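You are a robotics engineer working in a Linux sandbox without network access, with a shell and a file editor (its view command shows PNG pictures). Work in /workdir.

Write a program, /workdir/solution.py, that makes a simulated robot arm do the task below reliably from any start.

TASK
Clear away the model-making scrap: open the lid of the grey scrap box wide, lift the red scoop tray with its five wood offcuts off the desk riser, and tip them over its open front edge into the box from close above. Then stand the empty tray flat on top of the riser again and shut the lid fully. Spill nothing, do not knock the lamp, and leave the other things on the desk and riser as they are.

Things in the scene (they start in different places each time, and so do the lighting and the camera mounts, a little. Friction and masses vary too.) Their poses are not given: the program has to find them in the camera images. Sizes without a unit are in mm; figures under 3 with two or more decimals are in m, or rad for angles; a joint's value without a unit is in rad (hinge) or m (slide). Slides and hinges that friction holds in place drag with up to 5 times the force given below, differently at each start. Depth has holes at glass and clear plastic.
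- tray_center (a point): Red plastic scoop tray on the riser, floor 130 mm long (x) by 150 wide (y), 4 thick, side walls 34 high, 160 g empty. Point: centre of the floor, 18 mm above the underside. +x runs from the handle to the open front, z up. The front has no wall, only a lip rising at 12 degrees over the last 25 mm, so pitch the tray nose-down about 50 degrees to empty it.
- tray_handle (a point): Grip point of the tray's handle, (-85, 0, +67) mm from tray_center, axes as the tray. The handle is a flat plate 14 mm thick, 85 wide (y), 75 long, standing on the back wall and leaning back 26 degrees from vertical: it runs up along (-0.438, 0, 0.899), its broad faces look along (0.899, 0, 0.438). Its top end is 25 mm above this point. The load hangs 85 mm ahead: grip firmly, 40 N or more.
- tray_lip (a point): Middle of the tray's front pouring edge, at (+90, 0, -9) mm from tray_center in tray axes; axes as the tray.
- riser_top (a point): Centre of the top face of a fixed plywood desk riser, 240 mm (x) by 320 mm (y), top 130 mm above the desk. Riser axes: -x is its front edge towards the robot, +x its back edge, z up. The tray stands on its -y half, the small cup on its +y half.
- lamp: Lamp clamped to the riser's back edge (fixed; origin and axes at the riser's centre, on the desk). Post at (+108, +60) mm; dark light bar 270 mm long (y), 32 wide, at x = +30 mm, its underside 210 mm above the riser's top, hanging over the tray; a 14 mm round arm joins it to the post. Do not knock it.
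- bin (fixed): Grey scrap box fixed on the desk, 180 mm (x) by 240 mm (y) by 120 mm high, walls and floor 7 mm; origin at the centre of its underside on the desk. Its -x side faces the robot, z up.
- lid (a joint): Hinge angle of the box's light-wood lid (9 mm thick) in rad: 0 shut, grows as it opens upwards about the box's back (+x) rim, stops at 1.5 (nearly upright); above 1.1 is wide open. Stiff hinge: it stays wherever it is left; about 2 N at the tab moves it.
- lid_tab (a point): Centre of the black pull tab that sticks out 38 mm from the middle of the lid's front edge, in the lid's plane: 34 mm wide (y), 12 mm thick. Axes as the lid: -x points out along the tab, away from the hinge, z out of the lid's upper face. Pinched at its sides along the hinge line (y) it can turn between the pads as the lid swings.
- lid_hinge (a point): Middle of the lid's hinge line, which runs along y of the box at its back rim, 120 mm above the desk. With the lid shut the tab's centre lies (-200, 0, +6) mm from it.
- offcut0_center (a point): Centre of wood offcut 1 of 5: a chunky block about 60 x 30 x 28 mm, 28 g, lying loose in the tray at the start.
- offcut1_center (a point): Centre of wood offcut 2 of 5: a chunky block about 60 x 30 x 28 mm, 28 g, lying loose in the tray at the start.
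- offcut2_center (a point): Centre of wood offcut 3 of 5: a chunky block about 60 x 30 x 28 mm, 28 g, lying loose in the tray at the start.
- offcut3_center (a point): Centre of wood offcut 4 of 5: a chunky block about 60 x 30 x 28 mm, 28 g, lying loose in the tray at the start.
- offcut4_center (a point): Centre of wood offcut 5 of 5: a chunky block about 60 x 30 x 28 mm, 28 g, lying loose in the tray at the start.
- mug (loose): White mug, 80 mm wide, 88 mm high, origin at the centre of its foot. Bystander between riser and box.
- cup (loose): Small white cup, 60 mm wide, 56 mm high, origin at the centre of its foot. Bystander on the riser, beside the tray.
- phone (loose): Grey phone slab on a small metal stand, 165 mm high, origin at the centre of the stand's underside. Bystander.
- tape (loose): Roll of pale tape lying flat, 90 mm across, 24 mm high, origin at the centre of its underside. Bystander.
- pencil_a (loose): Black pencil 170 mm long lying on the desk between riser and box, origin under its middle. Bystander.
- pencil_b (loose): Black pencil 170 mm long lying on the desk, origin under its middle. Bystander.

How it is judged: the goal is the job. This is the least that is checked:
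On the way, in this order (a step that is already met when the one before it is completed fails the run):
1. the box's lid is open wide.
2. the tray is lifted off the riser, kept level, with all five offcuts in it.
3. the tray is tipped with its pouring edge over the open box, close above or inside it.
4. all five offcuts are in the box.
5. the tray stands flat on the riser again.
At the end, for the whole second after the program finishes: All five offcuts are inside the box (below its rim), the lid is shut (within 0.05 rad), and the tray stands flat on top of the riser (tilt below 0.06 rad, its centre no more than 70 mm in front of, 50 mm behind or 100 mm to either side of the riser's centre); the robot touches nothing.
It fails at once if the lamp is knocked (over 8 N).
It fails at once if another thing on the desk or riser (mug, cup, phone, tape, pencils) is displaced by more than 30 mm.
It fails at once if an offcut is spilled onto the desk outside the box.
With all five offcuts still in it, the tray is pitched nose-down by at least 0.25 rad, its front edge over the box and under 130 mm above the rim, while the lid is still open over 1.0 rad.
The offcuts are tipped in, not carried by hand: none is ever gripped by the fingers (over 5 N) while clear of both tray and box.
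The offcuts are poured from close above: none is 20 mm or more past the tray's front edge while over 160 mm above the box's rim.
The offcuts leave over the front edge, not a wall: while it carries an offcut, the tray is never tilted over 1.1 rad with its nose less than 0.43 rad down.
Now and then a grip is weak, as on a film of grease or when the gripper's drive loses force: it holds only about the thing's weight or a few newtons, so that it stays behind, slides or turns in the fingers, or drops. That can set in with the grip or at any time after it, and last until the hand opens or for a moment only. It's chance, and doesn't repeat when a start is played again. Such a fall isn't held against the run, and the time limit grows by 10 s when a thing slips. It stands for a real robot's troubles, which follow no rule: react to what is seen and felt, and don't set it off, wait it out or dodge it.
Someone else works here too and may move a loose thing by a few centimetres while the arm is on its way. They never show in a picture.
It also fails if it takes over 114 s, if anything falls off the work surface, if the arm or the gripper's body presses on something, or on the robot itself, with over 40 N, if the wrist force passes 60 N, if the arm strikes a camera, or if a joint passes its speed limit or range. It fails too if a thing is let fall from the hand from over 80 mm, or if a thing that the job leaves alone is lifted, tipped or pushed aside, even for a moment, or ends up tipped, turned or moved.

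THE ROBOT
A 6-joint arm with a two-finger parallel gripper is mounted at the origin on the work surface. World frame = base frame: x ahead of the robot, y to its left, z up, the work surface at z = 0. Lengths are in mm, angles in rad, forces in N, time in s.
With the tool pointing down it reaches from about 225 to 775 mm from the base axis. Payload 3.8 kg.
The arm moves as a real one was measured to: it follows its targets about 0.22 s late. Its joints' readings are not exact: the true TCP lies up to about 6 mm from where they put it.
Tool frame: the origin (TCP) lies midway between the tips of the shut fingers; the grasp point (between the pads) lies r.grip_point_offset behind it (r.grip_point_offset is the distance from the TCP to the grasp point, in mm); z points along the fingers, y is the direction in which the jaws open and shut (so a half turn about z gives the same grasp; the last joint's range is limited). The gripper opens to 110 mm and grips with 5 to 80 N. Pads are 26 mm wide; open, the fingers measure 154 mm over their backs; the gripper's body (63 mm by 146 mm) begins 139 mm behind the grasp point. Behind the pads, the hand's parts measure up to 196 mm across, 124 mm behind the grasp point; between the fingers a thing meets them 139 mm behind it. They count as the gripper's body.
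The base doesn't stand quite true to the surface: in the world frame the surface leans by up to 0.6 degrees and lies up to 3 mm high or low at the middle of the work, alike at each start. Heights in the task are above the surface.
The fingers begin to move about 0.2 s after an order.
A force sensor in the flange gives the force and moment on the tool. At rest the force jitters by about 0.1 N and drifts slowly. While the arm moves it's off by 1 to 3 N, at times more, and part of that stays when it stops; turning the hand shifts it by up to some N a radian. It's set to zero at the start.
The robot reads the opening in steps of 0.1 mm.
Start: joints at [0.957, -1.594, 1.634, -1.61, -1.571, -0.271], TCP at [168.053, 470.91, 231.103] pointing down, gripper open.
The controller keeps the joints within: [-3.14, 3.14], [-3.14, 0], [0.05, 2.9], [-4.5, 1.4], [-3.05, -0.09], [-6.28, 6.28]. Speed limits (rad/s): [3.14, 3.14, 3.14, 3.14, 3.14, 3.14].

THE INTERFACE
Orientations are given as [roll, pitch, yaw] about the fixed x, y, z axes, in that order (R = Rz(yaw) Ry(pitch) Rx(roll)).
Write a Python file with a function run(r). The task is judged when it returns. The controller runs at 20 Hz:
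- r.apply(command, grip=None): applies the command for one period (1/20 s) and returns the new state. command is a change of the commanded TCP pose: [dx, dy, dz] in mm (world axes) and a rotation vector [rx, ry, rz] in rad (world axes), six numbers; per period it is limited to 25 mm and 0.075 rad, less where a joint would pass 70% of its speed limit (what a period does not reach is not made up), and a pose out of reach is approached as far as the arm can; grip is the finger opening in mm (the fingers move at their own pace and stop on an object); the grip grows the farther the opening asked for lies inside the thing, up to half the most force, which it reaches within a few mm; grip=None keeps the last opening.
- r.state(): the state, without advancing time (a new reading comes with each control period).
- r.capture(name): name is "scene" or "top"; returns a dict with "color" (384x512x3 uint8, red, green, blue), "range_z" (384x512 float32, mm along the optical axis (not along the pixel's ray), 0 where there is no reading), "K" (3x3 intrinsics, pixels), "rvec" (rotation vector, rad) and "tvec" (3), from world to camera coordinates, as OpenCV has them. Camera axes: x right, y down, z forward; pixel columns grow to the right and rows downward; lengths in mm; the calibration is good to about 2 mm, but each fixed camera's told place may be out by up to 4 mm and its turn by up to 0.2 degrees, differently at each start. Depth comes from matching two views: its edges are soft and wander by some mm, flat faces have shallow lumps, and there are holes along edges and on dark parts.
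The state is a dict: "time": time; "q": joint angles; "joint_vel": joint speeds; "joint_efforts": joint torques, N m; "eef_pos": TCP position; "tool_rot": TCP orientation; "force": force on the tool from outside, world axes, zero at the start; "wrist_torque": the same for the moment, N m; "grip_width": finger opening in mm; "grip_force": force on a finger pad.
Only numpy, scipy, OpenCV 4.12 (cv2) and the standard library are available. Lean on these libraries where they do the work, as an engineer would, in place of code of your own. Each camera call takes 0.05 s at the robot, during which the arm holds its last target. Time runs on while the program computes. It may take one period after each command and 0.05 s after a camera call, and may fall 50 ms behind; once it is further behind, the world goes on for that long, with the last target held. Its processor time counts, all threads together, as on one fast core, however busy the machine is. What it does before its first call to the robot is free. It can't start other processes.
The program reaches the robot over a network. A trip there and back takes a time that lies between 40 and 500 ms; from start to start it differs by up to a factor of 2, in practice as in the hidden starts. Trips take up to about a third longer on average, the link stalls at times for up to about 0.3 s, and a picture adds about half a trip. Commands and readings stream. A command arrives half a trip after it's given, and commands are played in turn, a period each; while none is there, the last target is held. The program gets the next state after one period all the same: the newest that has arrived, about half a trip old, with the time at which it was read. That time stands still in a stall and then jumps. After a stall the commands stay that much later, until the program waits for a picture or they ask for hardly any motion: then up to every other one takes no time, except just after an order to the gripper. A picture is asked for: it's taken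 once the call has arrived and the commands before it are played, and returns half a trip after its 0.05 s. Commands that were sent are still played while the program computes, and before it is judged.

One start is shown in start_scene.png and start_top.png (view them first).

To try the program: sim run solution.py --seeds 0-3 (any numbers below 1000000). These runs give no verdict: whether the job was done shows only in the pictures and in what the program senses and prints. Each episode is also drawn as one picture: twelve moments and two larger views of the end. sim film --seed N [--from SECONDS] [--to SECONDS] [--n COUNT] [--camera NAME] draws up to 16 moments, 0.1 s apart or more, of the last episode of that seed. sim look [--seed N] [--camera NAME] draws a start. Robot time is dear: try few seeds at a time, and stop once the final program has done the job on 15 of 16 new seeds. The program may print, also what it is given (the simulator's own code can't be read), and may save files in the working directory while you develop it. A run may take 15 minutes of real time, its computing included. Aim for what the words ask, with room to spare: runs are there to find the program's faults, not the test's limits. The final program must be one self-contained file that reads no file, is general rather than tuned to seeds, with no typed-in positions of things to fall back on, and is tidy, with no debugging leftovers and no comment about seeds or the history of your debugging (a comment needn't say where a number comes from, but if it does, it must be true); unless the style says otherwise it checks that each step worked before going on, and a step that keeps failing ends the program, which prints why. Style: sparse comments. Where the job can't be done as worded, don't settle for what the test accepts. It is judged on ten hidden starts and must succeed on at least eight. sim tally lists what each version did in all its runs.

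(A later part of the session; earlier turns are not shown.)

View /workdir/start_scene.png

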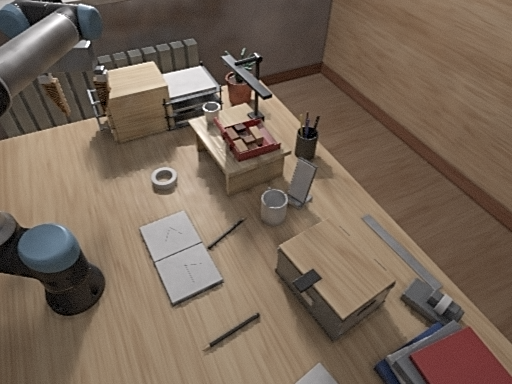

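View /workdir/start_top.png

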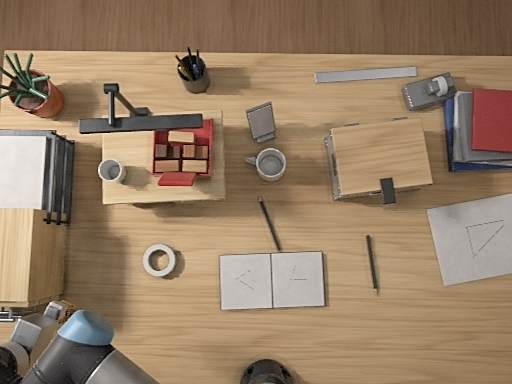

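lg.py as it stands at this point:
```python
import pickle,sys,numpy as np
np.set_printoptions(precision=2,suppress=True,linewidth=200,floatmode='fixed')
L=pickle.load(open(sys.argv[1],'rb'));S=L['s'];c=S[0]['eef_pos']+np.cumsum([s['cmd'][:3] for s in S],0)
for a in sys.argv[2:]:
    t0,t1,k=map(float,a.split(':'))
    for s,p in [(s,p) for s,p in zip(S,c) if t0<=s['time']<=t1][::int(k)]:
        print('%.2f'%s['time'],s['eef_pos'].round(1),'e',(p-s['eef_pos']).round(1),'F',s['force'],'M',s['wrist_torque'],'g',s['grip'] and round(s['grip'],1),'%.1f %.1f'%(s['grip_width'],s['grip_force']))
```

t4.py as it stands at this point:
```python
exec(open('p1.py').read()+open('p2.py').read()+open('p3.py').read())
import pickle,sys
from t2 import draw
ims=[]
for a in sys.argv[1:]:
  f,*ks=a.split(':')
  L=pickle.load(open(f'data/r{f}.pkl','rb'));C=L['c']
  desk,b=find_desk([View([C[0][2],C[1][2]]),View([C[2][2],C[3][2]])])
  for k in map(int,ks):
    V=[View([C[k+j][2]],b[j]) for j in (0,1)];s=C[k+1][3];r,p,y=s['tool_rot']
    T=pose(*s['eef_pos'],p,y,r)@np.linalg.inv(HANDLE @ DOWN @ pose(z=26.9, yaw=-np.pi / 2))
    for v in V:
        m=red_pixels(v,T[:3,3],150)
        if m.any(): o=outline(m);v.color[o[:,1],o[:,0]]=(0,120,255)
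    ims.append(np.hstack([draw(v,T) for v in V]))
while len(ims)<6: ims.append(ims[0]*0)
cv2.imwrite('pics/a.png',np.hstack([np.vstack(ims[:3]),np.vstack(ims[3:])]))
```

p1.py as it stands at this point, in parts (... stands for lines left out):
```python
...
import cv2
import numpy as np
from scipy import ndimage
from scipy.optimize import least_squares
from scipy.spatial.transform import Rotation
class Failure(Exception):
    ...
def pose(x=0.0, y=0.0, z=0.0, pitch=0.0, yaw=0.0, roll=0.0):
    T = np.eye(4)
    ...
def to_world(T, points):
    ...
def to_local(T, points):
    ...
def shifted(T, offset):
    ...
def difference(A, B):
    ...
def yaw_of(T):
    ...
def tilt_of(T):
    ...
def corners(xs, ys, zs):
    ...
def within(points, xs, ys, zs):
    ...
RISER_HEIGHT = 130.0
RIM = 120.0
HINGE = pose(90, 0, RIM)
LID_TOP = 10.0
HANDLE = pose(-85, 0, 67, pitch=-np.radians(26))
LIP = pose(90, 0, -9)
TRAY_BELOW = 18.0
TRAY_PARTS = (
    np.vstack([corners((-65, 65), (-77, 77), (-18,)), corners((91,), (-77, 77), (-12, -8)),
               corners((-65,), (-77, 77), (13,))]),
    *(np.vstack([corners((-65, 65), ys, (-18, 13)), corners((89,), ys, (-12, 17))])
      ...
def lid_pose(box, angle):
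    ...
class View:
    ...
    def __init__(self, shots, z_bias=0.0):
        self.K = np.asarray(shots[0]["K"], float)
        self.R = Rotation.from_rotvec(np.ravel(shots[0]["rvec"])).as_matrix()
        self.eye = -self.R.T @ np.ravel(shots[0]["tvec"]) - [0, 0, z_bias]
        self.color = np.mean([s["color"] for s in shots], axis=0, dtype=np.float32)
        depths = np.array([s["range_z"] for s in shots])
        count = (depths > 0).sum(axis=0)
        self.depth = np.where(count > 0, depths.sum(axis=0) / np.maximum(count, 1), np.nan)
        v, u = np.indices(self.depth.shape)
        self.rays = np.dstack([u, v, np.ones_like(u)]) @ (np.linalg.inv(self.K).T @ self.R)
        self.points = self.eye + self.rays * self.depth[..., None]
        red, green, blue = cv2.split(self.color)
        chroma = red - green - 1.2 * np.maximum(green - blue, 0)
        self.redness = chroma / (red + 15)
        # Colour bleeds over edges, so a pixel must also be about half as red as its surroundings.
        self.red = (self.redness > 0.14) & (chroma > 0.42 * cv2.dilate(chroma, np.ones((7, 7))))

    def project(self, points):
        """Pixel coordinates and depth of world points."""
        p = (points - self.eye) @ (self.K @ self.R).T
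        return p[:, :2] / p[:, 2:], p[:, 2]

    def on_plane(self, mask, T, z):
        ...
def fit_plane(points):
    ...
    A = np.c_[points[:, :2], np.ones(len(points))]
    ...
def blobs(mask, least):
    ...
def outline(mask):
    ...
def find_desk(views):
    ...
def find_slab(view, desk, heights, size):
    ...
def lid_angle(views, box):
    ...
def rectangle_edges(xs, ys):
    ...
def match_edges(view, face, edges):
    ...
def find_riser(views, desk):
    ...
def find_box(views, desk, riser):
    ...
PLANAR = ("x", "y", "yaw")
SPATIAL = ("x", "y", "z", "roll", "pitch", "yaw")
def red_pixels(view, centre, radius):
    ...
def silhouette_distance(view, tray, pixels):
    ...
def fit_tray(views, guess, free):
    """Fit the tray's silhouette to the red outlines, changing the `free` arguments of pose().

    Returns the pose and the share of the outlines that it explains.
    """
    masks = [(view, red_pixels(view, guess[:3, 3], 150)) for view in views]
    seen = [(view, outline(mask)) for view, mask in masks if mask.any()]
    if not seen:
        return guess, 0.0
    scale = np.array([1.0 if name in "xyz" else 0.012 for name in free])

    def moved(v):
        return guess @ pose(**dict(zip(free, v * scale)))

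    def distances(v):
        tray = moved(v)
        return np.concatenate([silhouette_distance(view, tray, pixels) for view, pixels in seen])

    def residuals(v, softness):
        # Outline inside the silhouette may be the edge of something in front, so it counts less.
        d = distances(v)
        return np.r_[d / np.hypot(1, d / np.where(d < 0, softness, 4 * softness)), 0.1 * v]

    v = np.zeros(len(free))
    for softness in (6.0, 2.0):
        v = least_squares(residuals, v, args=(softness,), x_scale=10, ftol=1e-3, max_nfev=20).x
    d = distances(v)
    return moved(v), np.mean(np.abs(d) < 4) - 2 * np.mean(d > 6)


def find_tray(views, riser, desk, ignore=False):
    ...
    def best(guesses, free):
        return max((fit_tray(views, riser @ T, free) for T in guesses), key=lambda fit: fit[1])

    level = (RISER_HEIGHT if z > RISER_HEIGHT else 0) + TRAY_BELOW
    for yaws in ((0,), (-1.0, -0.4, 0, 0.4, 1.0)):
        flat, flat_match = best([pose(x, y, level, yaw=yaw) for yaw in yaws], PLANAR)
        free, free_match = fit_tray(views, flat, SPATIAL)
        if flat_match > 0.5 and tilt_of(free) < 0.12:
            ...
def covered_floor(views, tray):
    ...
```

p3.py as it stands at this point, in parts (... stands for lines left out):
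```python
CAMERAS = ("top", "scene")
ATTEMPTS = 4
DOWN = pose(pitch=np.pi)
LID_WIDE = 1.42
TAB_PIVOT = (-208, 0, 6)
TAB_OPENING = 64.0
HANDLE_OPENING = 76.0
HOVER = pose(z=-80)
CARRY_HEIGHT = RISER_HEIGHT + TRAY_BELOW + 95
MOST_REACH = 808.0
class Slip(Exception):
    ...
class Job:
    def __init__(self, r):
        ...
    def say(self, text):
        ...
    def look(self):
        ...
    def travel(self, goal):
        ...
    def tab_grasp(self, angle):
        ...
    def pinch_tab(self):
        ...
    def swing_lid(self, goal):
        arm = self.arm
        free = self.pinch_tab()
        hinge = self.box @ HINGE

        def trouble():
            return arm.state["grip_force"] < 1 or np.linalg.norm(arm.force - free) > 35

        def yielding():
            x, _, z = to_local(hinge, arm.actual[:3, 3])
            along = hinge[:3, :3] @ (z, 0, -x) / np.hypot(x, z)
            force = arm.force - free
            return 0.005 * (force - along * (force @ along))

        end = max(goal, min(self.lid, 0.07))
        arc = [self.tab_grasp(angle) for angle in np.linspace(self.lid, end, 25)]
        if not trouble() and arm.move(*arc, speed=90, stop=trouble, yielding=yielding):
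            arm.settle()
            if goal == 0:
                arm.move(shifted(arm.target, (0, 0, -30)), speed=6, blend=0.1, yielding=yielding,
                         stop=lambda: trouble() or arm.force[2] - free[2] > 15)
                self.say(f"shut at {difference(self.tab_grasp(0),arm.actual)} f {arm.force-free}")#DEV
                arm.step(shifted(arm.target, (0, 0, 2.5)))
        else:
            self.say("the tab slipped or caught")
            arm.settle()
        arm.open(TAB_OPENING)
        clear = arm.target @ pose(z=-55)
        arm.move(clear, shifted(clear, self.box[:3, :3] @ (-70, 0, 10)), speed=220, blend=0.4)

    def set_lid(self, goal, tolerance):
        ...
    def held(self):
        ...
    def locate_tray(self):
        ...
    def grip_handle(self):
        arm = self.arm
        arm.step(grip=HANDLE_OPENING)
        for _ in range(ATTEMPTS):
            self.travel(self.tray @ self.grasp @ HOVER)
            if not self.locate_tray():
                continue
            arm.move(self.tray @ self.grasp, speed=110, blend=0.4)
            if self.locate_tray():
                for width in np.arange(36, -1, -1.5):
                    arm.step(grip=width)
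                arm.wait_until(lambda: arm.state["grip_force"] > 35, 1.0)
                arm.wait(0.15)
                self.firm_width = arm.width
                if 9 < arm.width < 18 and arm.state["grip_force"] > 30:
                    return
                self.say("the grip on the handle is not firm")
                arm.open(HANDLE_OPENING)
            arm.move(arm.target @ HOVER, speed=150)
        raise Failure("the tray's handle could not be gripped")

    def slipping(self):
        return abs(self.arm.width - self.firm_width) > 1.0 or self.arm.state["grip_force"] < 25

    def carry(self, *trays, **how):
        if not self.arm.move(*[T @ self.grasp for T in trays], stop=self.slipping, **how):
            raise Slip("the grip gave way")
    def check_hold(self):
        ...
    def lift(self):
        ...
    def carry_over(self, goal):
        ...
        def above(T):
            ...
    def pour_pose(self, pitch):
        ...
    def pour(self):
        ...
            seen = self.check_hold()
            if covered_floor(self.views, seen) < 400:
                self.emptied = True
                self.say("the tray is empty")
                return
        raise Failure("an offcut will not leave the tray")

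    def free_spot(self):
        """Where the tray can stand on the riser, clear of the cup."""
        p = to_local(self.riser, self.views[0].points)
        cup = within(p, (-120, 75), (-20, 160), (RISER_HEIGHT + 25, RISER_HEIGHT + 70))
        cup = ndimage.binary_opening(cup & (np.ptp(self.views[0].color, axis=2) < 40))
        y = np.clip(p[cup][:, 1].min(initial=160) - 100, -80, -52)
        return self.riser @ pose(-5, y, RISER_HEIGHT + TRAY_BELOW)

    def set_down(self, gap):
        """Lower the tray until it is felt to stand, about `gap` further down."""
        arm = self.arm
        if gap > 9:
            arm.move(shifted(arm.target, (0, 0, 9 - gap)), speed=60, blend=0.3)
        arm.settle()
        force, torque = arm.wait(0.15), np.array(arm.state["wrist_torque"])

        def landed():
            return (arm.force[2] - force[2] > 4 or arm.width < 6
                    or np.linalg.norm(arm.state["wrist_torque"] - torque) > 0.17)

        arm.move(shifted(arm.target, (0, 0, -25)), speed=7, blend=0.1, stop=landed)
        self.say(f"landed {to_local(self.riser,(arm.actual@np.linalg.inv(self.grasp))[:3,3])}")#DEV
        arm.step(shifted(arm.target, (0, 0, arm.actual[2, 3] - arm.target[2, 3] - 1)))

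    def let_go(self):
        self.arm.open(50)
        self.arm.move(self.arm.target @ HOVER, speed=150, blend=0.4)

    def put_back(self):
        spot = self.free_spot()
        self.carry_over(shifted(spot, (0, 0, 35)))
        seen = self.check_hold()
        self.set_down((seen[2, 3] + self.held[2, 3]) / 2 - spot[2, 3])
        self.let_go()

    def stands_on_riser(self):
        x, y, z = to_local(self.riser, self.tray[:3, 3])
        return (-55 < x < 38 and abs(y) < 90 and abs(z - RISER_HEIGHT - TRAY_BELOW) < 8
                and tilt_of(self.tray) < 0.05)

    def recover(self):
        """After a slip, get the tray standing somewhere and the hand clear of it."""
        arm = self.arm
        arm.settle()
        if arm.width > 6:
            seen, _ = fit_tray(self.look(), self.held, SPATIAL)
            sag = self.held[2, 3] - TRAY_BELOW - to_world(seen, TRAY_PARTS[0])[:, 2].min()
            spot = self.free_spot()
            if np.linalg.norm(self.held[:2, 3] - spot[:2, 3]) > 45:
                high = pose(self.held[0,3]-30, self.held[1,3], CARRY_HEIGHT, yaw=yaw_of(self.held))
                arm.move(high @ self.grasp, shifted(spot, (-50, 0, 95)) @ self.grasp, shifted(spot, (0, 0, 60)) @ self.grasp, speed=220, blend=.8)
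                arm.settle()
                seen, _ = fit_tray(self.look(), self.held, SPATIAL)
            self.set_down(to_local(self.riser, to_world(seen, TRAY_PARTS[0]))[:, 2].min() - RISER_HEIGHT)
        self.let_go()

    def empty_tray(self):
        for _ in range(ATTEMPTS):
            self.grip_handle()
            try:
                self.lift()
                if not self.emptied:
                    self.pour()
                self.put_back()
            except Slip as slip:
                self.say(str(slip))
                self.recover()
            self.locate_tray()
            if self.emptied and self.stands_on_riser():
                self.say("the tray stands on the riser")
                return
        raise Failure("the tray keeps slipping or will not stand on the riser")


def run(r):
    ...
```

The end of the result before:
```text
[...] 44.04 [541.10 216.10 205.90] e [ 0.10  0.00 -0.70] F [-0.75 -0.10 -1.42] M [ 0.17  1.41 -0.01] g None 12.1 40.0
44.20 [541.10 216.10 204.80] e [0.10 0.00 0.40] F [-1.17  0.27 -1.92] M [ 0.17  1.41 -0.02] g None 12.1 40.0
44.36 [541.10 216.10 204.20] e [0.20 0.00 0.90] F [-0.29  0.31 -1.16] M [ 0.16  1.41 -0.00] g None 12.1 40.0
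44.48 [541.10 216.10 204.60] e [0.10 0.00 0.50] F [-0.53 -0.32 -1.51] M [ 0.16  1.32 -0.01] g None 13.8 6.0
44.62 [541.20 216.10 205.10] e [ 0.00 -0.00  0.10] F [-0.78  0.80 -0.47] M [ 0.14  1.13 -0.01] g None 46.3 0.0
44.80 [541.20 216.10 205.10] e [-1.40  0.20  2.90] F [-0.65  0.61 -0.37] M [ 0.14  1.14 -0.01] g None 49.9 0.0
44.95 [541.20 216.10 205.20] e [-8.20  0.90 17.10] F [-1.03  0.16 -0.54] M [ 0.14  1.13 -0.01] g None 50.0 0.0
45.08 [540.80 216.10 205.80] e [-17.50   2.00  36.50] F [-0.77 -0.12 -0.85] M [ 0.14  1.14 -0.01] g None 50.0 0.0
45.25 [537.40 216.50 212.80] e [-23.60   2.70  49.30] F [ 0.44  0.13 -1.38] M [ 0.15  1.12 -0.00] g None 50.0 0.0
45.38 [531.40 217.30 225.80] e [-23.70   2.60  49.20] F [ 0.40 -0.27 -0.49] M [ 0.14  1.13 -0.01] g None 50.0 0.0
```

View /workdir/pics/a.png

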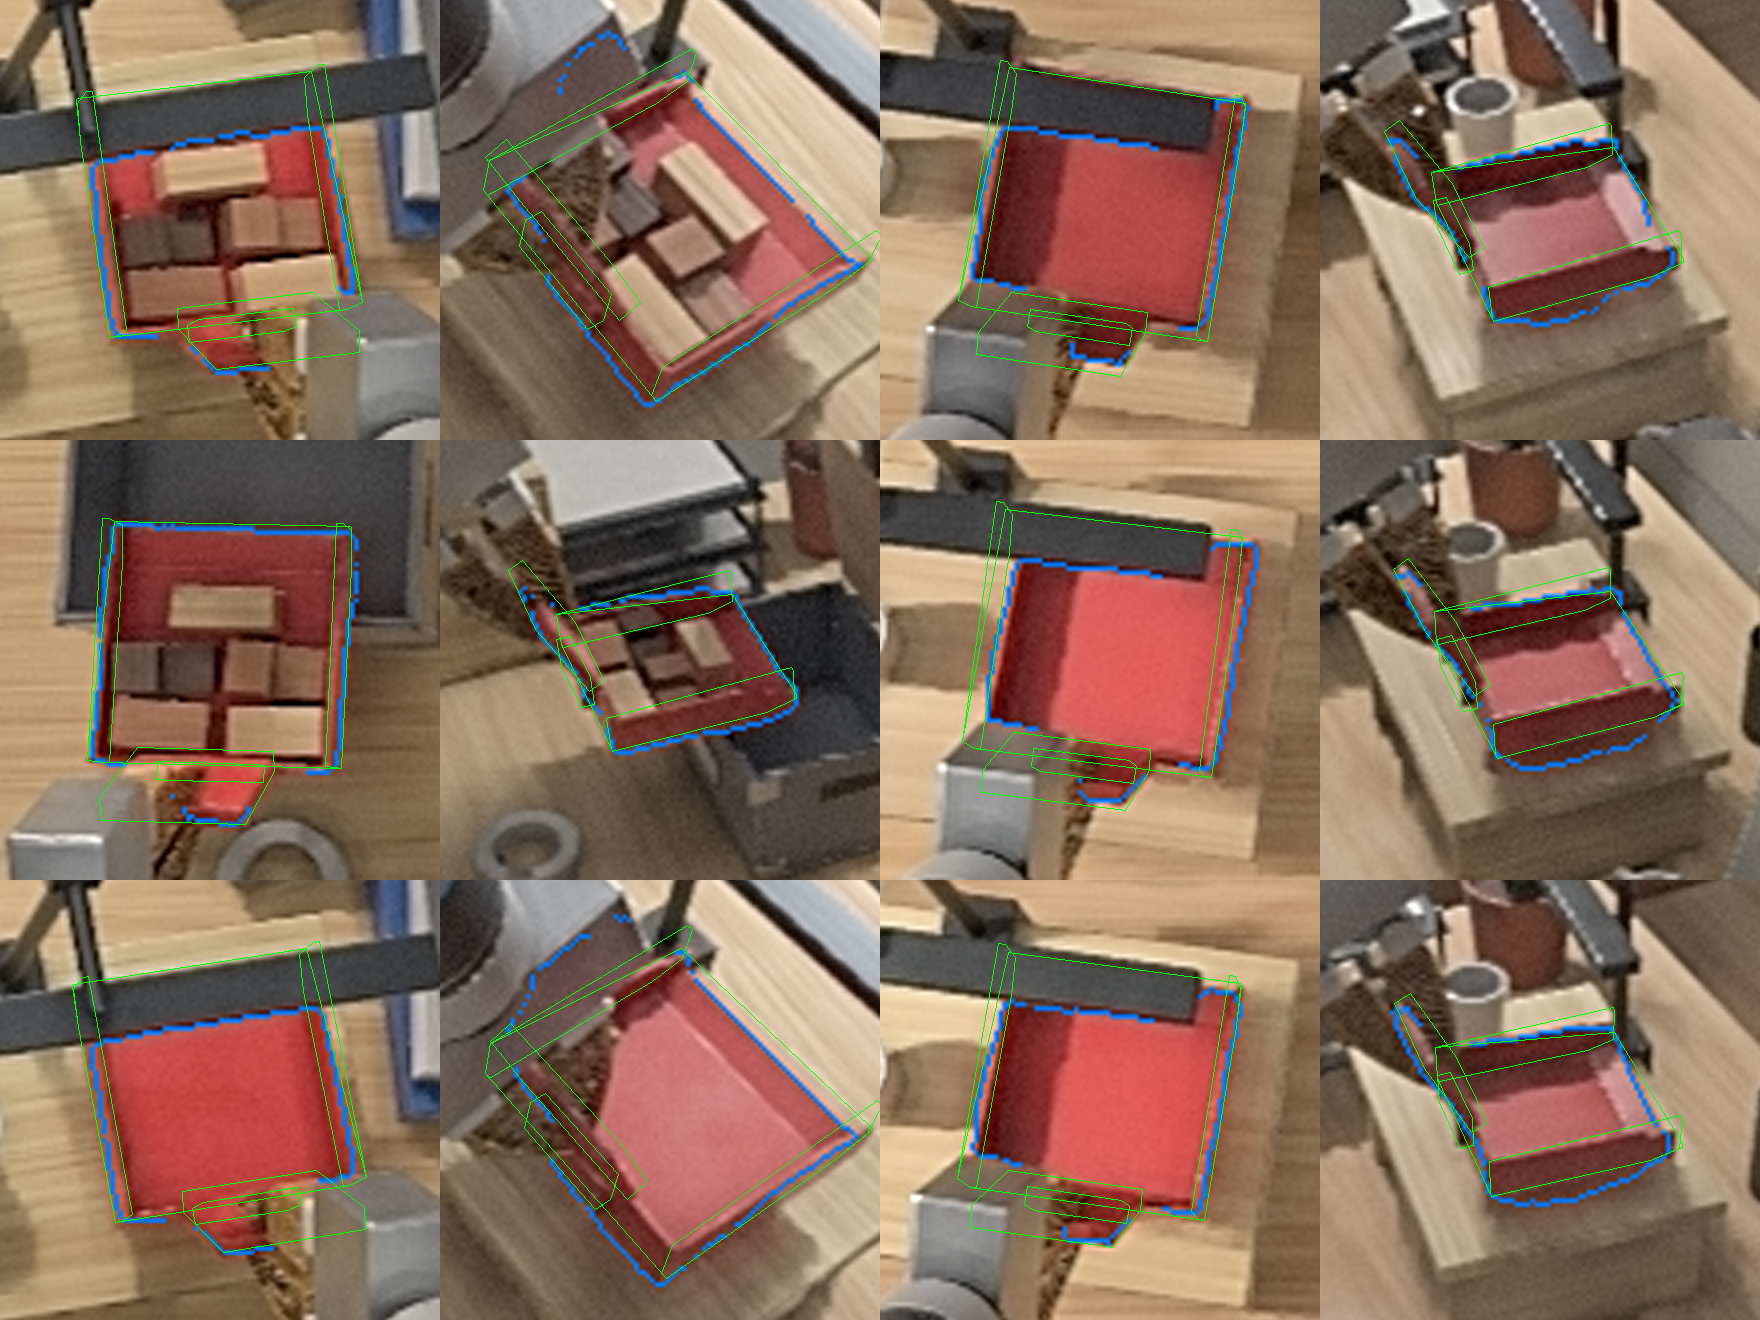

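```bash
cd /workdir; cat > t5.py <<'E'
import pickle,sys,glob
src=open('p1.py').read()+open('p2.py').read()+open('p3.py').read()
LOG=[pickle.load(open(f'data/r{f}.pkl','rb'))['c'] for f in ('13.3','-20.5','5.7','2.7')]
old="self.red = (self.redness > 0.14) & (chroma > 0.42 * cv2.dilate(chroma, np.ones((7, 7))))"
for thr,rel,win,ab,gr in ((.14,.42,7,0,0),(.2,.42,7,0,0),(.14,.42,7,22,0),(.14,.42,7,0,.3),(.17,.42,7,20,.3),(.17,.42,7,20,.45),(.17,.5,5,20,.45),(.17,.35,7,25,.45),(.2,.42,7,25,.4)):
  s=src.replace(old,f"hi=cv2.dilate(chroma, np.ones(({win},{win})));self.red = (self.redness > {thr}) & (chroma > np.maximum({ab},{rel} * hi));self.sharp=cv2.morphologyEx(chroma,cv2.MORPH_GRADIENT,np.ones((3,3)))>{gr}*chroma")
  s=s.replace("    if not seen:","    seen=[(v,p[v.sharp[p[:,1],p[:,0]]]) for v,p in seen]\n    if not seen:")
  exec(s);np.set_printoptions(precision=3,suppress=True);o=[]
  for C in LOG:
    desk,b=find_desk([View([C[0][2],C[1][2]]),View([C[2][2],C[3][2]])])
    for k in (10,12,14,16):
      V=[View([C[k+j][2]],b[j]) for j in (0,1)];st=C[k+1][3];r,p,y=st['tool_rot']
      T=pose(*st['eef_pos'],p,y,r)@np.linalg.inv(HANDLE @ DOWN @ pose(z=26.9, yaw=-np.pi / 2))
      S,q=fit_tray(V,T,SPATIAL);o.append(np.r_[difference(T,S),q])
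  o=np.array(o);print(thr,rel,win,ab,gr,o.mean(0),abs(o).max(0)[:6],o[:,6].min())
E
OPENBLAS_NUM_THREADS=1 python3 t5.py; python3 lg.py data/r13.3.pkl 50:60:4
```

```text
0.14 0.42 7 0 0 [-1.    -1.272 -2.94   0.058 -0.038 -0.026  0.764] [ 8.69   8.536 12.53   0.186  0.085  0.067] 0.4912280701754386
0.2 0.42 7 0 0 [-0.446 -1.425 -2.998  0.038 -0.027 -0.023  0.798] [ 7.073  8.8   10.656  0.126  0.078  0.055] 0.6282894736842105
0.14 0.42 7 22 0 [-1.05  -1.232 -2.094  0.034 -0.026 -0.022  0.795] [7.817 9.152 8.843 0.128 0.072 0.043] 0.5568513119533528
0.14 0.42 7 0 0.3 [-0.97  -1.276 -3.034  0.058 -0.038 -0.026  0.77 ] [ 8.236  8.536 12.53   0.186  0.085  0.067] 0.513353115727003
0.17 0.42 7 20 0.3 [-0.8   -1.303 -2.868  0.042 -0.031 -0.023  0.793] [ 7.62   9.175 10.544  0.159  0.082  0.052] 0.5934426229508196
0.17 0.42 7 20 0.45 [-0.783 -1.287 -2.803  0.042 -0.031 -0.023  0.794] [7.612 9.125 9.178 0.161 0.084 0.052] 0.5866666666666667
0.17 0.5 5 20 0.45 [-0.83  -1.23  -3.274  0.041 -0.028 -0.023  0.794] [6.662 8.823 9.504 0.16  0.084 0.05 ] 0.5838926174496645
0.17 0.35 7 25 0.45 [-0.829 -1.611 -0.539  0.012 -0.021 -0.024  0.81 ] [5.45  8.897 5.926 0.129 0.074 0.051] 0.6633165829145728
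0.2 0.42 7 25 0.4 [-0.756 -1.134 -1.889  0.016 -0.016 -0.024  0.808] [6.885 8.377 7.987 0.112 0.063 0.047] 0.6514084507042254
50.02 [674.70 307.40 316.00] e [ 0.00 -0.00  0.00] F [-10.35  -0.01  -2.33] M [0.06 1.58 0.06] g 41.0 44.8 0.0
50.23 [674.70 307.40 316.00] e [ 0.00 -0.00  0.00] F [-10.39  -0.16  -2.13] M [0.06 1.57 0.06] g 39.2 42.9 0.0
50.39 [674.70 307.40 316.00] e [ 0.00 -0.00  0.00] F [-9.84 -0.17 -1.86] M [0.06 1.57 0.05] g 37.4 41.4 0.0
50.62 [674.70 307.50 316.00] e [ 0.00 -0.10 -0.00] F [-9.64  1.05 -1.84] M [0.42 1.50 0.31] g 35.6 39.2 0.7
50.81 [674.70 308.00 316.00] e [ 0.10 -0.00 -0.00] F [-8.30  4.05 -2.41] M [1.20 1.23 0.82] g 33.8 37.7 2.1
51.01 [674.60 308.60 316.00] e [ 0.20  0.00 -0.00] F [-7.51  7.54 -3.08] M [2.01 1.01 1.36] g 32.0 35.9 3.6
51.23 [674.60 309.40 316.00] e [ 0.20  0.10 -0.00] F [-7.79  9.18 -3.36] M [2.54 0.99 1.72] g 31.0 34.0 4.6
51.42 [674.60 309.90 316.00] e [ 0.20  0.10 -0.00] F [-8.36  8.46 -3.43] M [2.22 1.14 1.53] g 31.0 32.3 12.5
51.62 [674.60 310.30 316.00] e [ 0.20  0.10 -0.00] F [-11.15   3.93  -3.13] M [1.08 1.71 0.82] g 31.0 31.6 30.2
51.82 [674.70 310.40 316.00] e [ 0.20  0.00 -0.00] F [-12.64   1.14  -2.60] M [0.32 2.05 0.31] g 31.0 31.6 30.2
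52.01 [674.70 310.40 316.00] e [-2.40  0.10 -0.40] F [-12.90   0.14  -2.34] M [0.06 2.06 0.12] g None 31.6 30.2
52.23 [674.60 310.40 316.00] e [-15.30   0.60  -2.60] F [-8.20  0.21 -3.34] M [0.20 1.00 0.29] g None 31.6 30.2
52.41 [671.00 310.60 315.50] e [-29.10   1.30  -6.10] F [-7.14  1.43 -2.92] M [0.19 0.61 0.28] g None 31.6 30.1
52.62 [658.30 311.00 313.40] e [-33.50   1.60  -9.60] F [-6.93 -0.34 -2.48] M [-0.11  0.41  0.04] g None 31.6 29.9
52.82 [641.90 311.60 309.50] e [-33.70   1.70 -12.80] F [-6.73 -1.65 -2.59] M [-0.44  0.22 -0.18] g None 31.6 29.7
53.02 [625.20 312.20 304.00] e [-32.70   1.80 -15.70] F [-6.61 -2.35 -1.49] M [-0.74  0.14 -0.41] g None 31.6 29.6
53.22 [608.70 312.80 297.10] e [-31.40   1.80 -18.60] F [-7.13 -3.80 -0.86] M [-1.04  0.14 -0.62] g None 31.6 29.6
53.42 [593.00 313.30 288.80] e [-29.80   1.80 -21.30] F [-8.84 -4.98  0.61] M [-1.35  0.16 -0.84] g None 31.6 29.7
53.62 [578.00 313.80 279.10] e [-28.00   1.80 -23.80] F [-8.81 -7.08  0.59] M [-1.65  0.23 -1.04] g None 31.6 29.8
53.82 [563.90 314.30 268.20] e [-26.00   1.70 -26.20] F [-10.12  -6.51   2.30] M [-1.91  0.40 -1.25] g None 31.6 30.1
54.02 [550.70 314.70 256.10] e [-23.80   1.60 -28.30] F [-12.55  -7.82   3.26] M [-2.17  0.61 -1.42] g None 31.6 30.4
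54.23 [538.10 315.10 242.20] e [-20.90   1.50 -29.50] F [-14.24  -8.25   4.61] M [-2.38  0.90 -1.60] g None 31.8 30.9
54.42 [527.30 315.40 227.90] e [-18.40   1.40 -31.10] F [-15.37 -10.04   5.05] M [-2.51  1.21 -1.69] g None 31.8 31.5
54.62 [517.60 315.60 212.60] e [-15.70   1.20 -32.30] F [-14.73  -9.63   3.44] M [-2.52  1.35 -1.69] g None 31.8 32.1
54.82 [509.60 315.80 197.20] e [-13.20   1.10 -34.00] F [-14.76  -9.44   3.14] M [-2.45  1.36 -1.61] g None 31.8 32.5
55.02 [502.40 316.00 179.80] e [-10.00   0.90 -34.00] F [-13.48  -8.38   2.85] M [-2.30  1.21 -1.50] g None 31.8 32.9
55.22 [497.20 316.00 163.30] e [ -6.90   0.70 -30.00] F [-12.64  -8.61   1.65] M [-2.16  1.02 -1.36] g None 31.8 33.1
55.42 [493.30 316.10 146.00] e [ -3.30   0.60 -15.10] F [-9.88 -7.61  1.42] M [-1.87  0.38 -1.10] g None 31.8 33.2
55.62 [491.60 316.00 135.90] e [-1.60  0.60 -5.00] F [-4.79 -5.24  0.12] M [-1.40 -0.81 -0.71] g None 31.8 33.2
55.82 [491.20 316.00 132.80] e [-1.20  0.60 -1.80] F [-2.70 -4.83 -0.60] M [-1.10 -1.42 -0.49] g None 31.8 33.2
56.02 [491.10 316.00 132.20] e [-1.00  0.60 -2.00] F [-2.37 -4.47 -0.09] M [-1.07 -1.48 -0.46] g None 31.8 33.2
56.22 [491.10 316.00 132.10] e [-0.80  0.50 -3.10] F [-3.21 -4.15  0.28] M [-1.07 -1.38 -0.48] g None 31.8 33.2
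56.42 [491.10 315.90 131.10] e [-0.70  0.50 -3.40] F [-4.77 -4.96  0.15] M [-1.13 -0.83 -0.57] g None 31.8 33.2
56.62 [491.00 315.90 129.80] e [-0.50  0.40 -3.20] F [-7.53 -4.92 -0.07] M [-1.13 -0.09 -0.61] g None 31.8 33.1
56.82 [490.90 315.90 128.40] e [-0.40  0.30 -3.00] F [-10.61  -4.85   0.57] M [-1.10  0.57 -0.63] g None 31.8 33.1
57.02 [490.80 315.90 127.00] e [-0.30  0.20 -2.80] F [-12.67  -4.13   0.49] M [-1.00  1.06 -0.59] g None 31.8 33.1
57.23 [490.70 315.80 125.70] e [-0.30  0.10 -2.80] F [-13.64  -3.36   0.42] M [-0.90  1.34 -0.55] g None 31.8 33.0
57.42 [490.70 315.80 124.50] e [-0.30  0.10 -2.80] F [-13.69  -3.27   1.46] M [-0.78  1.44 -0.47] g None 31.8 33.0
57.62 [490.60 315.80 123.30] e [-0.30  0.10 -2.70] F [-13.76  -2.23   1.35] M [-0.65  1.47 -0.38] g None 31.8 33.0
57.83 [490.50 315.80 122.10] e [-0.30  0.00 -2.70] F [-13.46  -2.02   1.62] M [-0.54  1.45 -0.30] g None 31.8 33.0
58.02 [490.50 315.80 120.90] e [-0.30 -0.00 -2.70] F [-14.27  -1.88   1.41] M [-0.45  1.40 -0.22] g None 31.8 33.0
58.21 [490.40 315.70 119.80] e [-0.30 -0.00 -2.90] F [-13.93  -1.95   0.96] M [-0.38  1.37 -0.17] g None 31.8 33.0
58.42 [490.30 315.70 118.60] e [-0.30 -0.10 -2.80] F [-13.25  -1.14   0.39] M [-0.31  1.28 -0.10] g None 31.8 33.0
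58.62 [490.30 315.70 117.40] e [-0.30 -0.10 -2.90] F [-12.68  -1.29   0.33] M [-0.23  1.18 -0.03] g None 31.8 33.0
58.82 [490.40 315.70 116.90] e [-0.50 -0.20 -3.50] F [-22.41  -3.83  11.45] M [-1.16  1.93 -0.60] g None 31.8 33.0
59.02 [490.50 315.80 116.40] e [-0.80 -0.20 -0.90] F [-28.89  -5.49  19.85] M [-1.86  2.09 -0.98] g None 31.8 33.2
59.23 [490.50 315.70 116.40] e [-0.70 -0.20 -0.80] F [-21.60  -4.31  13.41] M [-1.33  1.21 -0.57] g None 31.8 33.2
59.41 [489.80 315.60 115.50] e [-0.00 -0.10  0.10] F [-10.07   0.64  -2.75] M [0.07 1.59 0.04] g None 55.1 0.0
59.62 [489.80 315.60 115.50] e [-2.60  0.10  3.90] F [-9.77  1.16 -2.80] M [0.06 1.57 0.04] g None 63.8 0.0
59.82 [489.60 315.60 115.70] e [-22.10   1.00  30.60] F [-9.61  0.66 -3.56] M [0.05 1.57 0.05] g None 64.0 0.0
```

```bash
cd /workdir; python3 - <<'E'
s=open('p1.py').read()
a=s.index("        # Colour bleeds");b=s.index("    def project")
s=s[:a]+'''        # Red bleeds over edges and shines onto things nearby, but only faintly.
        strong = np.maximum(25, 0.35 * cv2.dilate(chroma, np.ones((7, 7))))
        self.red = (self.redness > 0.17) & (chroma > strong)

'''+s[b:]
s=s.replace("free, free_match = fit_tray","free, _ = fit_tray").replace("tilt_of(free) < 0.12","tilt_of(free) < 0.16")
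open('p1.py','w').write(s)
s=open('p3.py').read()
a=s.index("    def slipping");b=s.index("    def free_spot")
s=s[:a]+'''    def lost_or_caught(self):
        arm = self.arm
        return arm.width < self.firm_width - 5 or np.linalg.norm(arm.force - self.free_force) > 22

    def slipping(self):
        arm = self.arm
        return (abs(arm.width - self.firm_width) > 1.5 or arm.state["grip_force"] < 20
                or self.lost_or_caught())

    def carry(self, *trays, stop, **how):
        if not self.arm.move(*[T @ self.grasp for T in trays], stop=stop, **how):
            raise Slip("the grip gave way")

    def see_held(self):
        """The tray's pose as seen, and whether that is where the hand should hold it."""
        self.arm.settle()
        seen, match = fit_tray(self.look(), self.held, SPATIAL)
        d = difference(self.held, seen)
        self.say(f"hold {d} {match:.2f} cover {covered_floor(self.views,seen)} M {self.arm.state['wrist_torque']} w {self.arm.width}")#DEV
        if match < 0.3 or self.lost_or_caught():
            raise Slip("the tray is no longer properly in the hand")
        return seen, np.linalg.norm(d[:3]) < 17 and np.linalg.norm(d[3:]) < 0.19

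    def lift(self):
        self.carry(shifted(self.held, (0, 0, 35)), speed=70, stop=self.slipping)
        if not self.see_held()[1] or self.slipping():
            raise Slip("the tray did not come up level")

    def carry_over(self, goal, stop):
        """Carry the tray level, above the cup and clear of the lamp, to the goal."""
        def above(T):
            x = min(T[0, 3], self.riser[0, 3] - 50)
            return pose(x, T[1, 3], CARRY_HEIGHT, yaw=yaw_of(T))

        self.carry(shifted(self.held, (0, 0, max(0, CARRY_HEIGHT - 30 - self.held[2, 3]))),
                   above(self.held), above(goal), goal, speed=260, blend=0.7, stop=stop)

    def pour_pose(self, pitch):
        """The lip sinks into the box as the tray tips, its underside just clear of the front rim."""
        x = np.interp(pitch, (0, 0.6, 0.95), (-30, -35, -45))
        z = np.interp(pitch, (0, 0.3, 0.6, 0.8, 0.95), (45, 20, 3, -6, -10))
        return self.box @ pose(x, 0, RIM + z, pitch) @ np.linalg.inv(LIP)

    def pour(self):
        self.carry_over(self.pour_pose(0), self.slipping)
        seen, in_place = self.see_held()
        for attempt, steepest in enumerate((0.95, 1.1, 1.15)):
            if not in_place:
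                raise Slip("the tray has moved in the fingers")
            aim = self.held[:3, 3] - seen[:3, 3]
            path = [shifted(self.pour_pose(pitch), aim) for pitch in np.arange(0, steepest, 0.01)]
            path = [T for T in path if wrist_reach(T @ self.grasp) < MOST_REACH]
            self.say(f"steepest {len(path)}")#DEV
            self.carry(*path, turn=0.32, stop=self.lost_or_caught)
            if attempt:
                shake = [path[-1] @ pose(x=-14), path[-1]] * 4
                self.carry(*shake, speed=90, blend=0.1, stop=self.lost_or_caught)
            self.arm.wait(0.6)
            self.carry(*path[::-1], turn=0.7, stop=self.lost_or_caught)
            seen, in_place = self.see_held()
            if covered_floor(self.views, seen) < 400:
                self.emptied = True
                self.say("the tray is empty")
                return
        raise Failure("an offcut will not leave the tray")

'''+s[b:]
s=s.replace("(0, 0, -25)), speed=7, blend=0.1, stop=landed)","(0, 0, -50)), speed=7, blend=0.1, stop=landed):\n            raise Failure(\"nothing was felt under the tray\")").replace("        arm.move(shifted(arm.target, (0, 0, -50","        if arm.move(shifted(arm.target, (0, 0, -50")
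s=s.replace('''            if self.locate_tray():
                for''','''            if self.locate_tray():
                self.free_force = arm.force
                for''')
a=s.index("    def put_back");b=s.index("    def stands_on")
s=s[:a]+'''    def put_back(self):
        spot = self.free_spot()
        self.carry_over(shifted(spot, (0, 0, 40)), self.lost_or_caught)
        seen, in_place = self.see_held()
        if in_place:
            self.set_down((seen[2, 3] + self.held[2, 3]) / 2 - spot[2, 3])
        else:
            self.set_down(to_world(seen, TRAY_PARTS[0])[:, 2].min() - spot[2, 3] + TRAY_BELOW)
        self.let_go()

'''+s[b:]
a=s.index("    def recover");b=s.index("    def empty_tray")
s=s[:a]+'''    def recover(self):
        """After a slip, bring the tray back to the riser if it is still held, and let go."""
        arm = self.arm
        arm.settle()
        if arm.width > self.firm_width - 5:
            rise = self.held[:3, 3] - self.tray[:3, 3]
            if np.linalg.norm(rise[:2]) < 20:
                self.set_down(rise[2] - 10)
            else:
                try:
                    arm.move(shifted(arm.target, (0, 0, 30)), speed=120, blend=0.3)
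                    arm.settle()
                    return self.put_back()
                except Slip as slip:
                    self.say(str(slip))
        self.let_go()

'''+s[b:]
s=s.replace("min(self.lid, 0.07)","min(self.lid, 0.055)")
open('p3.py','w').write(s)
E
cat p1.py p2.py p3.py wrap.py > dev.py; time sim run dev.py --seeds 5-12
```

```text
seed 5: ran (63.56 s, 0.47 s of it while the program computed)
  peaks (forces smoothed over 0.04 s; joint_speed as a share of its limit): {'wrist_N': 33.04, 'joint_speed': 0.43}
  printed:
      9.3 s  pinch side -0.7 w 31.647000000000002 28 f [-1.913 -0.747  2.146]
     15.7 s  the lid is at 1.439 rad
     18.8 s  tray [ 0.547  0.21  -0.004 -0.    -0.    -0.003]
     20.7 s  tray [-0.05  -0.13   0.001  0.     0.     0.002]
     24.4 s  hold [-1.933 -1.947 -1.578  0.019 -0.    -0.039] 0.81 cover 2108.0 M [-0.257  2.063 -0.01 ] w 12.193
     29.1 s  hold [-4.763  4.346  2.157 -0.001 -0.    -0.006] 0.82 cover 6028.0 M [-0.339  1.987  0.039] w 12.193
     29.1 s  steepest 95
     36.4 s  hold [-4.496  3.455  1.665  0.018 -0.012 -0.013] 0.84 cover 0.0 M [-0.274  1.679  0.052] w 12.056
     36.4 s  the tray is empty
     41.2 s  hold [-0.924 -2.842 -5.501  0.129 -0.011 -0.035] 0.71 cover 0.0 M [0.031 1.688 0.028] w 12.056
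     44.5 s  landed [ -5.206 -52.037 150.048]
     46.8 s  tray [-8.587 12.989  0.017 -0.001 -0.    -0.145]
     46.8 s  the tray stands on the riser
     53.8 s  pinch side 1.5 w 31.784 32 f [1.727 0.876 0.417]
     59.6 s  shut at [ 4.216 -1.083  3.674 -0.    -0.002  0.001] f [-9.089  5.858 15.29 ]
     62.0 s  the lid is at -0.003 rad
     62.0 s  done
    data/r-1.0.pkl
seed 6: ran (63.15 s, 0.74 s of it while the program computed)
  peaks (forces smoothed over 0.04 s; joint_speed as a share of its limit): {'wrist_N': 29.91, 'joint_speed': 0.41}
  printed:
      9.1 s  pinch side 3.3 w 31.647000000000002 27 f [ 7.058 -1.366 -4.549]
     15.5 s  the lid is at 1.424 rad
     18.5 s  tray [ 0.949  2.956 -0.013 -0.    -0.    -0.019]
     20.4 s  tray [-0.861 -4.092  0.017  0.     0.     0.027]
     24.0 s  hold [ 0.426 -2.884 -3.339 -0.025  0.018  0.002] 0.75 cover 4380.0 M [0.292 1.81  0.02 ] w 12.193
     28.3 s  hold [-0.621  3.87   4.728  0.017 -0.008 -0.006] 0.70 cover 5432.0 M [0.129 1.835 0.017] w 12.193
     28.3 s  steepest 95
     35.4 s  hold [ 0.177  1.971  0.631 -0.01  -0.01  -0.009] 0.88 cover 0.0 M [0.111 1.552 0.03 ] w 12.056
     35.4 s  the tray is empty
     39.6 s  hold [ 1.593 -3.262 -6.116  0.043 -0.022 -0.02 ] 0.67 cover 0.0 M [0.104 1.599 0.048] w 12.056
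     43.0 s  landed [ -5.131 -52.015 148.669]
     45.3 s  tray [-4.576  2.418 -0.     0.     0.     0.079]
     45.3 s  the tray stands on the riser
     52.5 s  pinch side -0.8 w 31.509999999999998 25 f [-0.748 -0.291 -0.249]
     59.5 s  shut at [-0.452  0.845 -1.93  -0.001 -0.001 -0.   ] f [-12.926   5.189  15.706]
     61.7 s  the lid is at -0.015 rad
     61.7 s  done
    data/r-19.0.pkl
seed 7: ran (67.61 s, 0.38 s of it while the program computed)
  peaks (forces smoothed over 0.04 s; joint_speed as a share of its limit): {'wrist_N': 31.49, 'joint_speed': 0.44}
  printed:
      9.2 s  pinch side 3.7 w 31.647000000000002 28 f [ 4.824  1.839 -3.506]
     15.9 s  the lid is at 1.425 rad
     19.0 s  tray [ 0.485 -0.193 -0.002 -0.    -0.    -0.001]
     20.9 s  tray [ 0.024  0.187 -0.001 -0.    -0.    -0.004]
     24.7 s  hold [ 0.343 -0.057 -6.429  0.013 -0.023 -0.033] 0.93 cover 2512.0 M [ 0.073  1.731 -0.015] w 12.193
     29.2 s  hold [-1.947  3.428 -4.369  0.002 -0.029 -0.003] 0.92 cover 1796.0 M [ 0.109  1.691 -0.004] w 12.193
     29.2 s  steepest 95
     36.5 s  hold [-1.361  2.911 -3.738  0.01  -0.034 -0.011] 0.92 cover 0.0 M [ 0.099  1.403 -0.015] w 12.056
     36.5 s  the tray is empty
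     41.0 s  hold [  5.934   0.526 -18.122   0.225  -0.1    -0.055] 0.43 cover 0.0 M [ 0.201  1.405 -0.011] w 12.056
     47.2 s  landed [ -5.089 -52.031 149.206]
     49.8 s  tray [-16.931  16.162   0.022  -0.001  -0.     -0.126]
     49.8 s  the tray stands on the riser
     56.9 s  pinch side 0.2 w 31.647000000000002 28 f [-0.084  0.659 -0.694]
     63.7 s  shut at [ 0.811 -0.23  -0.615 -0.001 -0.001  0.   ] f [-12.638   6.901  15.787]
     66.1 s  the lid is at -0.011 rad
     66.1 s  done
    data/r-0.1.pkl
seed 8: ran (64.33 s, 0.57 s of it while the program computed)
  peaks (forces smoothed over 0.04 s; joint_speed as a share of its limit): {'wrist_N': 35.93, 'joint_speed': 0.4}
  printed:
      9.3 s  pinch side 3.8 w 31.647000000000002 30 f [ 7.127 -0.01  -4.853]
     15.9 s  the lid is at 1.439 rad
     19.1 s  tray [ 0.959  0.699 -0.006 -0.    -0.    -0.004]
     21.0 s  tray [ 0.182  0.421 -0.002 -0.    -0.    -0.006]
     24.7 s  hold [ 1.772 -0.799 -5.107  0.    -0.021 -0.033] 0.75 cover 1944.0 M [-0.006  1.733 -0.037] w 12.193
     29.4 s  hold [-1.578  1.586 -0.02  -0.    -0.029 -0.002] 0.77 cover 2928.0 M [ 0.059  1.713 -0.016] w 12.193
     29.4 s  steepest 95
     36.5 s  hold [-0.278  0.507 -1.    -0.009 -0.031 -0.008] 0.83 cover 0.0 M [ 0.055  1.431 -0.028] w 12.056
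     36.5 s  the tray is empty
     41.0 s  hold [ 5.567 -0.965 -9.939  0.04  -0.042 -0.047] 0.65 cover 0.0 M [-0.113  1.438 -0.049] w 12.056
     44.7 s  landed [ -5.079 -52.004 148.52 ]
     47.0 s  tray [-11.166   1.944   0.036   0.      0.      0.047]
     47.0 s  the tray stands on the riser
     54.2 s  pinch side 0.6 w 31.647000000000002 30 f [ 0.356  0.674 -0.144]
     60.3 s  shut at [ 3.282 -0.887  2.65  -0.002 -0.002  0.001] f [-13.351   7.647  20.142]
     62.8 s  the lid is at -0.002 rad
     62.8 s  done
    data/r-32.1.pkl
seed 9: ran (63.44 s, 0.64 s of it while the program computed)
  peaks (forces smoothed over 0.04 s; joint_speed as a share of its limit): {'wrist_N': 44.01, 'joint_speed': 0.6}
  printed:
      8.5 s  pinch side -0.2 w 31.784 34 f [ 0.297 -1.08  -0.597]
     15.0 s  the lid is at 1.434 rad
     18.1 s  tray [-0.585  2.384 -0.001 -0.    -0.    -0.02 ]
     20.1 s  tray [ 0.652 -0.289 -0.002 -0.    -0.    -0.001]
     24.2 s  hold [-8.532  1.465  8.967  0.001  0.059 -0.026] 0.70 cover 5640.0 M [0.093 1.713 0.022] w 12.193
     29.0 s  hold [ 4.522 -4.384  3.975 -0.006 -0.062 -0.02 ] 0.83 cover 2676.0 M [-0.267  1.697  0.023] w 12.193
     29.0 s  steepest 95
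     36.4 s  hold [ 4.328 -7.034  8.699  0.05  -0.063 -0.024] 0.76 cover 0.0 M [-0.214  1.413  0.025] w 12.056
     36.4 s  the tray is empty
     41.3 s  hold [-10.045   0.695  12.352   0.045   0.064  -0.046] 0.63 cover 0.0 M [-0.121  1.417  0.021] w 12.056
     43.5 s  landed [ -4.962 -52.03  149.714]
     46.0 s  tray [-8.26  -5.231  0.03   0.     0.     0.111]
     46.0 s  the tray stands on the riser
     53.1 s  pinch side 2.0 w 31.784 32 f [-0.23   2.068 -0.33 ]
     59.2 s  shut at [ 2.979 -1.499  3.944  0.    -0.003 -0.   ] f [-14.689  -5.871  16.277]
     61.9 s  the lid is at 0.003 rad
     61.9 s  done
    data/r10.2.pkl
seed 10: ran (63.5 s, 0.5 s of it while the program computed)
  peaks (forces smoothed over 0.04 s; joint_speed as a share of its limit): {'wrist_N': 30.67, 'joint_speed': 0.41}
  printed:
      9.0 s  pinch side 0.7 w 31.647000000000002 29 f [ 1.388 -0.505 -0.923]
     14.9 s  the lid is at 1.435 rad
     17.7 s  tray [ 0.312  0.797 -0.002 -0.    -0.    -0.009]
     19.4 s  tray [ 0.013  0.301 -0.001 -0.    -0.    -0.001]
     22.8 s  hold [ 1.826 -0.752 -0.443 -0.031 -0.002 -0.019] 0.82 cover 5284.0 M [0.127 1.63  0.004] w 12.193
     27.2 s  hold [-3.354  5.58   7.866  0.002  0.007 -0.   ] 0.83 cover 3180.0 M [-0.271  1.613  0.03 ] w 12.193
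     27.2 s  steepest 95
     34.3 s  hold [-2.286  4.508  7.309 -0.009 -0.004 -0.011] 0.82 cover 0.0 M [-0.21  1.34  0.03] w 12.056
     34.3 s  the tray is empty
     38.7 s  hold [  6.341  -1.497 -11.418   0.189  -0.057  -0.033] 0.61 cover 0.0 M [0.128 1.334 0.024] w 12.056
     45.0 s  landed [ -5.063 -52.003 148.074]
     47.1 s  tray [-17.246   3.868   0.055  -0.     -0.     -0.043]
     47.1 s  the tray stands on the riser
     54.0 s  pinch side 0.8 w 31.647000000000002 30 f [ 1.066  0.436 -0.629]
     59.9 s  shut at [ 2.677 -0.542  2.343 -0.001 -0.001  0.   ] f [-12.33    5.353  15.914]
     62.1 s  the lid is at -0.002 rad
     62.1 s  done
    data/r-28.1.pkl
seed 11: ran (64.1 s, 0.52 s of it while the program computed)
  peaks (forces smoothed over 0.04 s; joint_speed as a share of its limit): {'wrist_N': 28.48, 'joint_speed': 0.62}
  printed:
      8.8 s  pinch side 6.1 w 31.647000000000002 28 f [-3.286  3.89   0.951]
     15.3 s  the lid is at 1.424 rad
     18.5 s  tray [ 0.082  0.123 -0.001  0.     0.     0.001]
     20.5 s  tray [-0.005  0.834 -0.003 -0.    -0.    -0.006]
     24.2 s  hold [-13.979  -1.037   6.025  -0.023   0.059  -0.024] 0.66 cover 2636.0 M [-0.134  1.715 -0.023] w 12.466999999999999
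     29.3 s  hold [ -4.71  -12.549   5.058   0.106   0.007  -0.042] 0.90 cover 3388.0 M [ 0.231  1.717 -0.034] w 12.466999999999999
     29.3 s  steepest 95
     36.6 s  hold [ -2.318 -11.468   3.097   0.115  -0.003  -0.036] 0.87 cover 0.0 M [ 0.204  1.436 -0.03 ] w 12.056
     36.6 s  the tray is empty
     41.7 s  hold [-9.301 -5.198 -0.677 -0.085  0.031 -0.074] 0.65 cover 0.0 M [-0.044  1.433 -0.022] w 12.056
     43.8 s  landed [ -5.038 -52.066 155.707]
     46.3 s  tray [-8.371 19.304 -0.023 -0.001 -0.    -0.109]
     46.3 s  the tray stands on the riser
     53.5 s  pinch side -0.4 w 31.509999999999998 20 f [-0.703 -0.579  0.159]
     60.2 s  shut at [ 2.476  0.171  0.107  0.001 -0.004 -0.   ] f [-10.706  -2.381  17.018]
     62.6 s  the lid is at 0.000 rad
     62.6 s  done
    data/r16.4.pkl
seed 12: stopped at 114.89 s: the program stopped with an error, or used up its computing time (114.89 s, 12.91 s of it while the program computed)
  peaks (forces smoothed over 0.04 s; joint_speed as a share of its limit): {'wrist_N': 14.79, 'joint_speed': 0.65}
  printed:
    Traceback (most recent call last):
      File "/workdir/dev.py", line 758, in run
        name='data/r%.1f.pkl'%log['c'][0][2]['tvec'][0];print(name);pickle.dump(log,open(name,'wb'))
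                                                                    ~~~~~~~~~~~^^^^^^^^^^^^^^^^^^^^^
    OSError: [Errno 27] File too large
      8.6 s  pinch side 3.2 w 31.784 34 f [-2.186  2.281  1.488]
     14.9 s  the lid is at 1.422 rad
     18.0 s  tray [ 1.663 13.694 -0.049 -0.167  0.01  -0.023]
     20.7 s  tray [ 0.737 -0.592  0.584  0.003  0.006  0.006]
     23.7 s  tray [ 0.405 -0.256  0.288  0.006  0.002  0.   ]
     26.4 s  the grip on the handle is not firm
     29.3 s  tray [ -2.975 -13.093  -0.822   0.158  -0.015   0.052]
     30.8 s  tray [-0.393 -0.002  0.001  0.     0.     0.005]
     32.9 s  tray [-0.149 -0.045  0.     0.     0.     0.   ]
     36.7 s  hold [-3.715 -0.373  0.41  -0.066  0.005 -0.03 ] 0.71 cover 5180.0 M [ 0.291  1.704 -0.012] w 12.193
     41.9 s  hold [ 3.457 -4.398 -0.863  0.013 -0.012 -0.033] 0.92 cover 4596.0 M [ 0.295  1.702 -0.007] w 12.193
     41.9 s  steepest 95
     49.2 s  hold [ 4.33  -4.946 -0.631  0.033 -0.016 -0.028] 0.90 cover 0.0 M [0.238 1.43  0.006] w 12.056
     49.2 s  the tray is empty
     54.3 s  hold [-3.947 -0.26  -1.628 -0.087 -0.003 -0.059] 0.66 cover 0.0 M [ 0.156  1.412 -0.007] w 12.056
     57.2 s  landed [ -5.09  -51.951 150.622]
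     59.5 s  tray [-19.225  25.19    0.389  -0.165   0.009   0.005]
     62.1 s  tray [ 0.529 -0.021  0.702  0.001  0.004  0.   ]
     65.0 s  tray [ 0.796  0.45   0.15  -0.008  0.004  0.002]
     69.7 s  hold [-1.631  0.779 -2.85   0.035 -0.006  0.017] 0.70 cover 0.0 M [ 0.737  1.377 -0.011] w 12.193
     72.4 s  hold [-3.334  2.278 -1.579  0.179 -0.044  0.034] 0.69 cover 0.0 M [ 0.158  1.378 -0.012] w 12.193
     74.3 s  landed [ -4.338 -52.165 158.699]
     76.8 s  tray [-2.08  -5.911 -2.012  0.003 -0.012  0.074]
     79.2 s  tray [-0.181 -0.019 -0.065 -0.001 -0.002  0.002]
     82.0 s  tray [ 0.505  0.223  1.05  -0.001  0.007 -0.002]
     86.6 s  hold [-2.738  0.019 -0.094  0.038 -0.005  0.012] 0.68 cover 0.0 M [ 0.626  1.445 -0.007] w 12.193
     89.2 s  hold [-2.89   0.382  1.297 -0.009 -0.012  0.01 ] 0.64 cover 0.0 M [ 0.171  1.394 -0.014] w 12.193
     91.1 s  landed [ -4.238 -52.194 157.333]
     93.4 s  tray [-0.725 -0.528 -0.75  -0.003 -0.002  0.003]
     95.9 s  tray [-0.588 -0.25   0.187  0.01  -0.001 -0.005]
     99.0 s  tray [  1.053 -13.835   0.376   0.165   0.009   0.036]
    101.5 s  tray [-0.163 -0.34   0.001  0.     0.     0.006]
    103.4 s  tray [-0.029  0.264 -0.001  0.     0.     0.001]
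    107.1 s  hold [-4.144 -0.086  1.529  0.015 -0.009 -0.023] 0.63 cover 0.0 M [ 0.052  1.411 -0.004] w 12.056
    109.8 s  hold [-2.873 -0.946 -4.318  0.009 -0.004 -0.032] 0.62 cover 0.0 M [ 0.179  1.399 -0.009] w 12.193
    112.3 s  landed [ -5.085 -51.992 155.013]
    114.8 s  tray [ 3.008 17.77   0.275 -0.163 -0.001 -0.111]
    Stopped: the tray keeps slipping or will not stand on the riser.
    data/r-12.6.pkl
seed 5 drawn, picture: /workdir/pics/film_19_5.png
seed 6 drawn, picture: /workdir/pics/film_19_6.png
seed 7 drawn, picture: /workdir/pics/film_19_7.png
seed 8 drawn, picture: /workdir/pics/film_19_8.png
seed 9 drawn, picture: /workdir/pics/film_19_9.png
seed 10 drawn, picture: /workdir/pics/film_19_10.png
seed 11 drawn, picture: /workdir/pics/film_19_11.png
seed 12 drawn, picture: /workdir/pics/film_19_12.png
8 run

real	3m57.487s
user	0m0.034s
sys	0m0.007s
```

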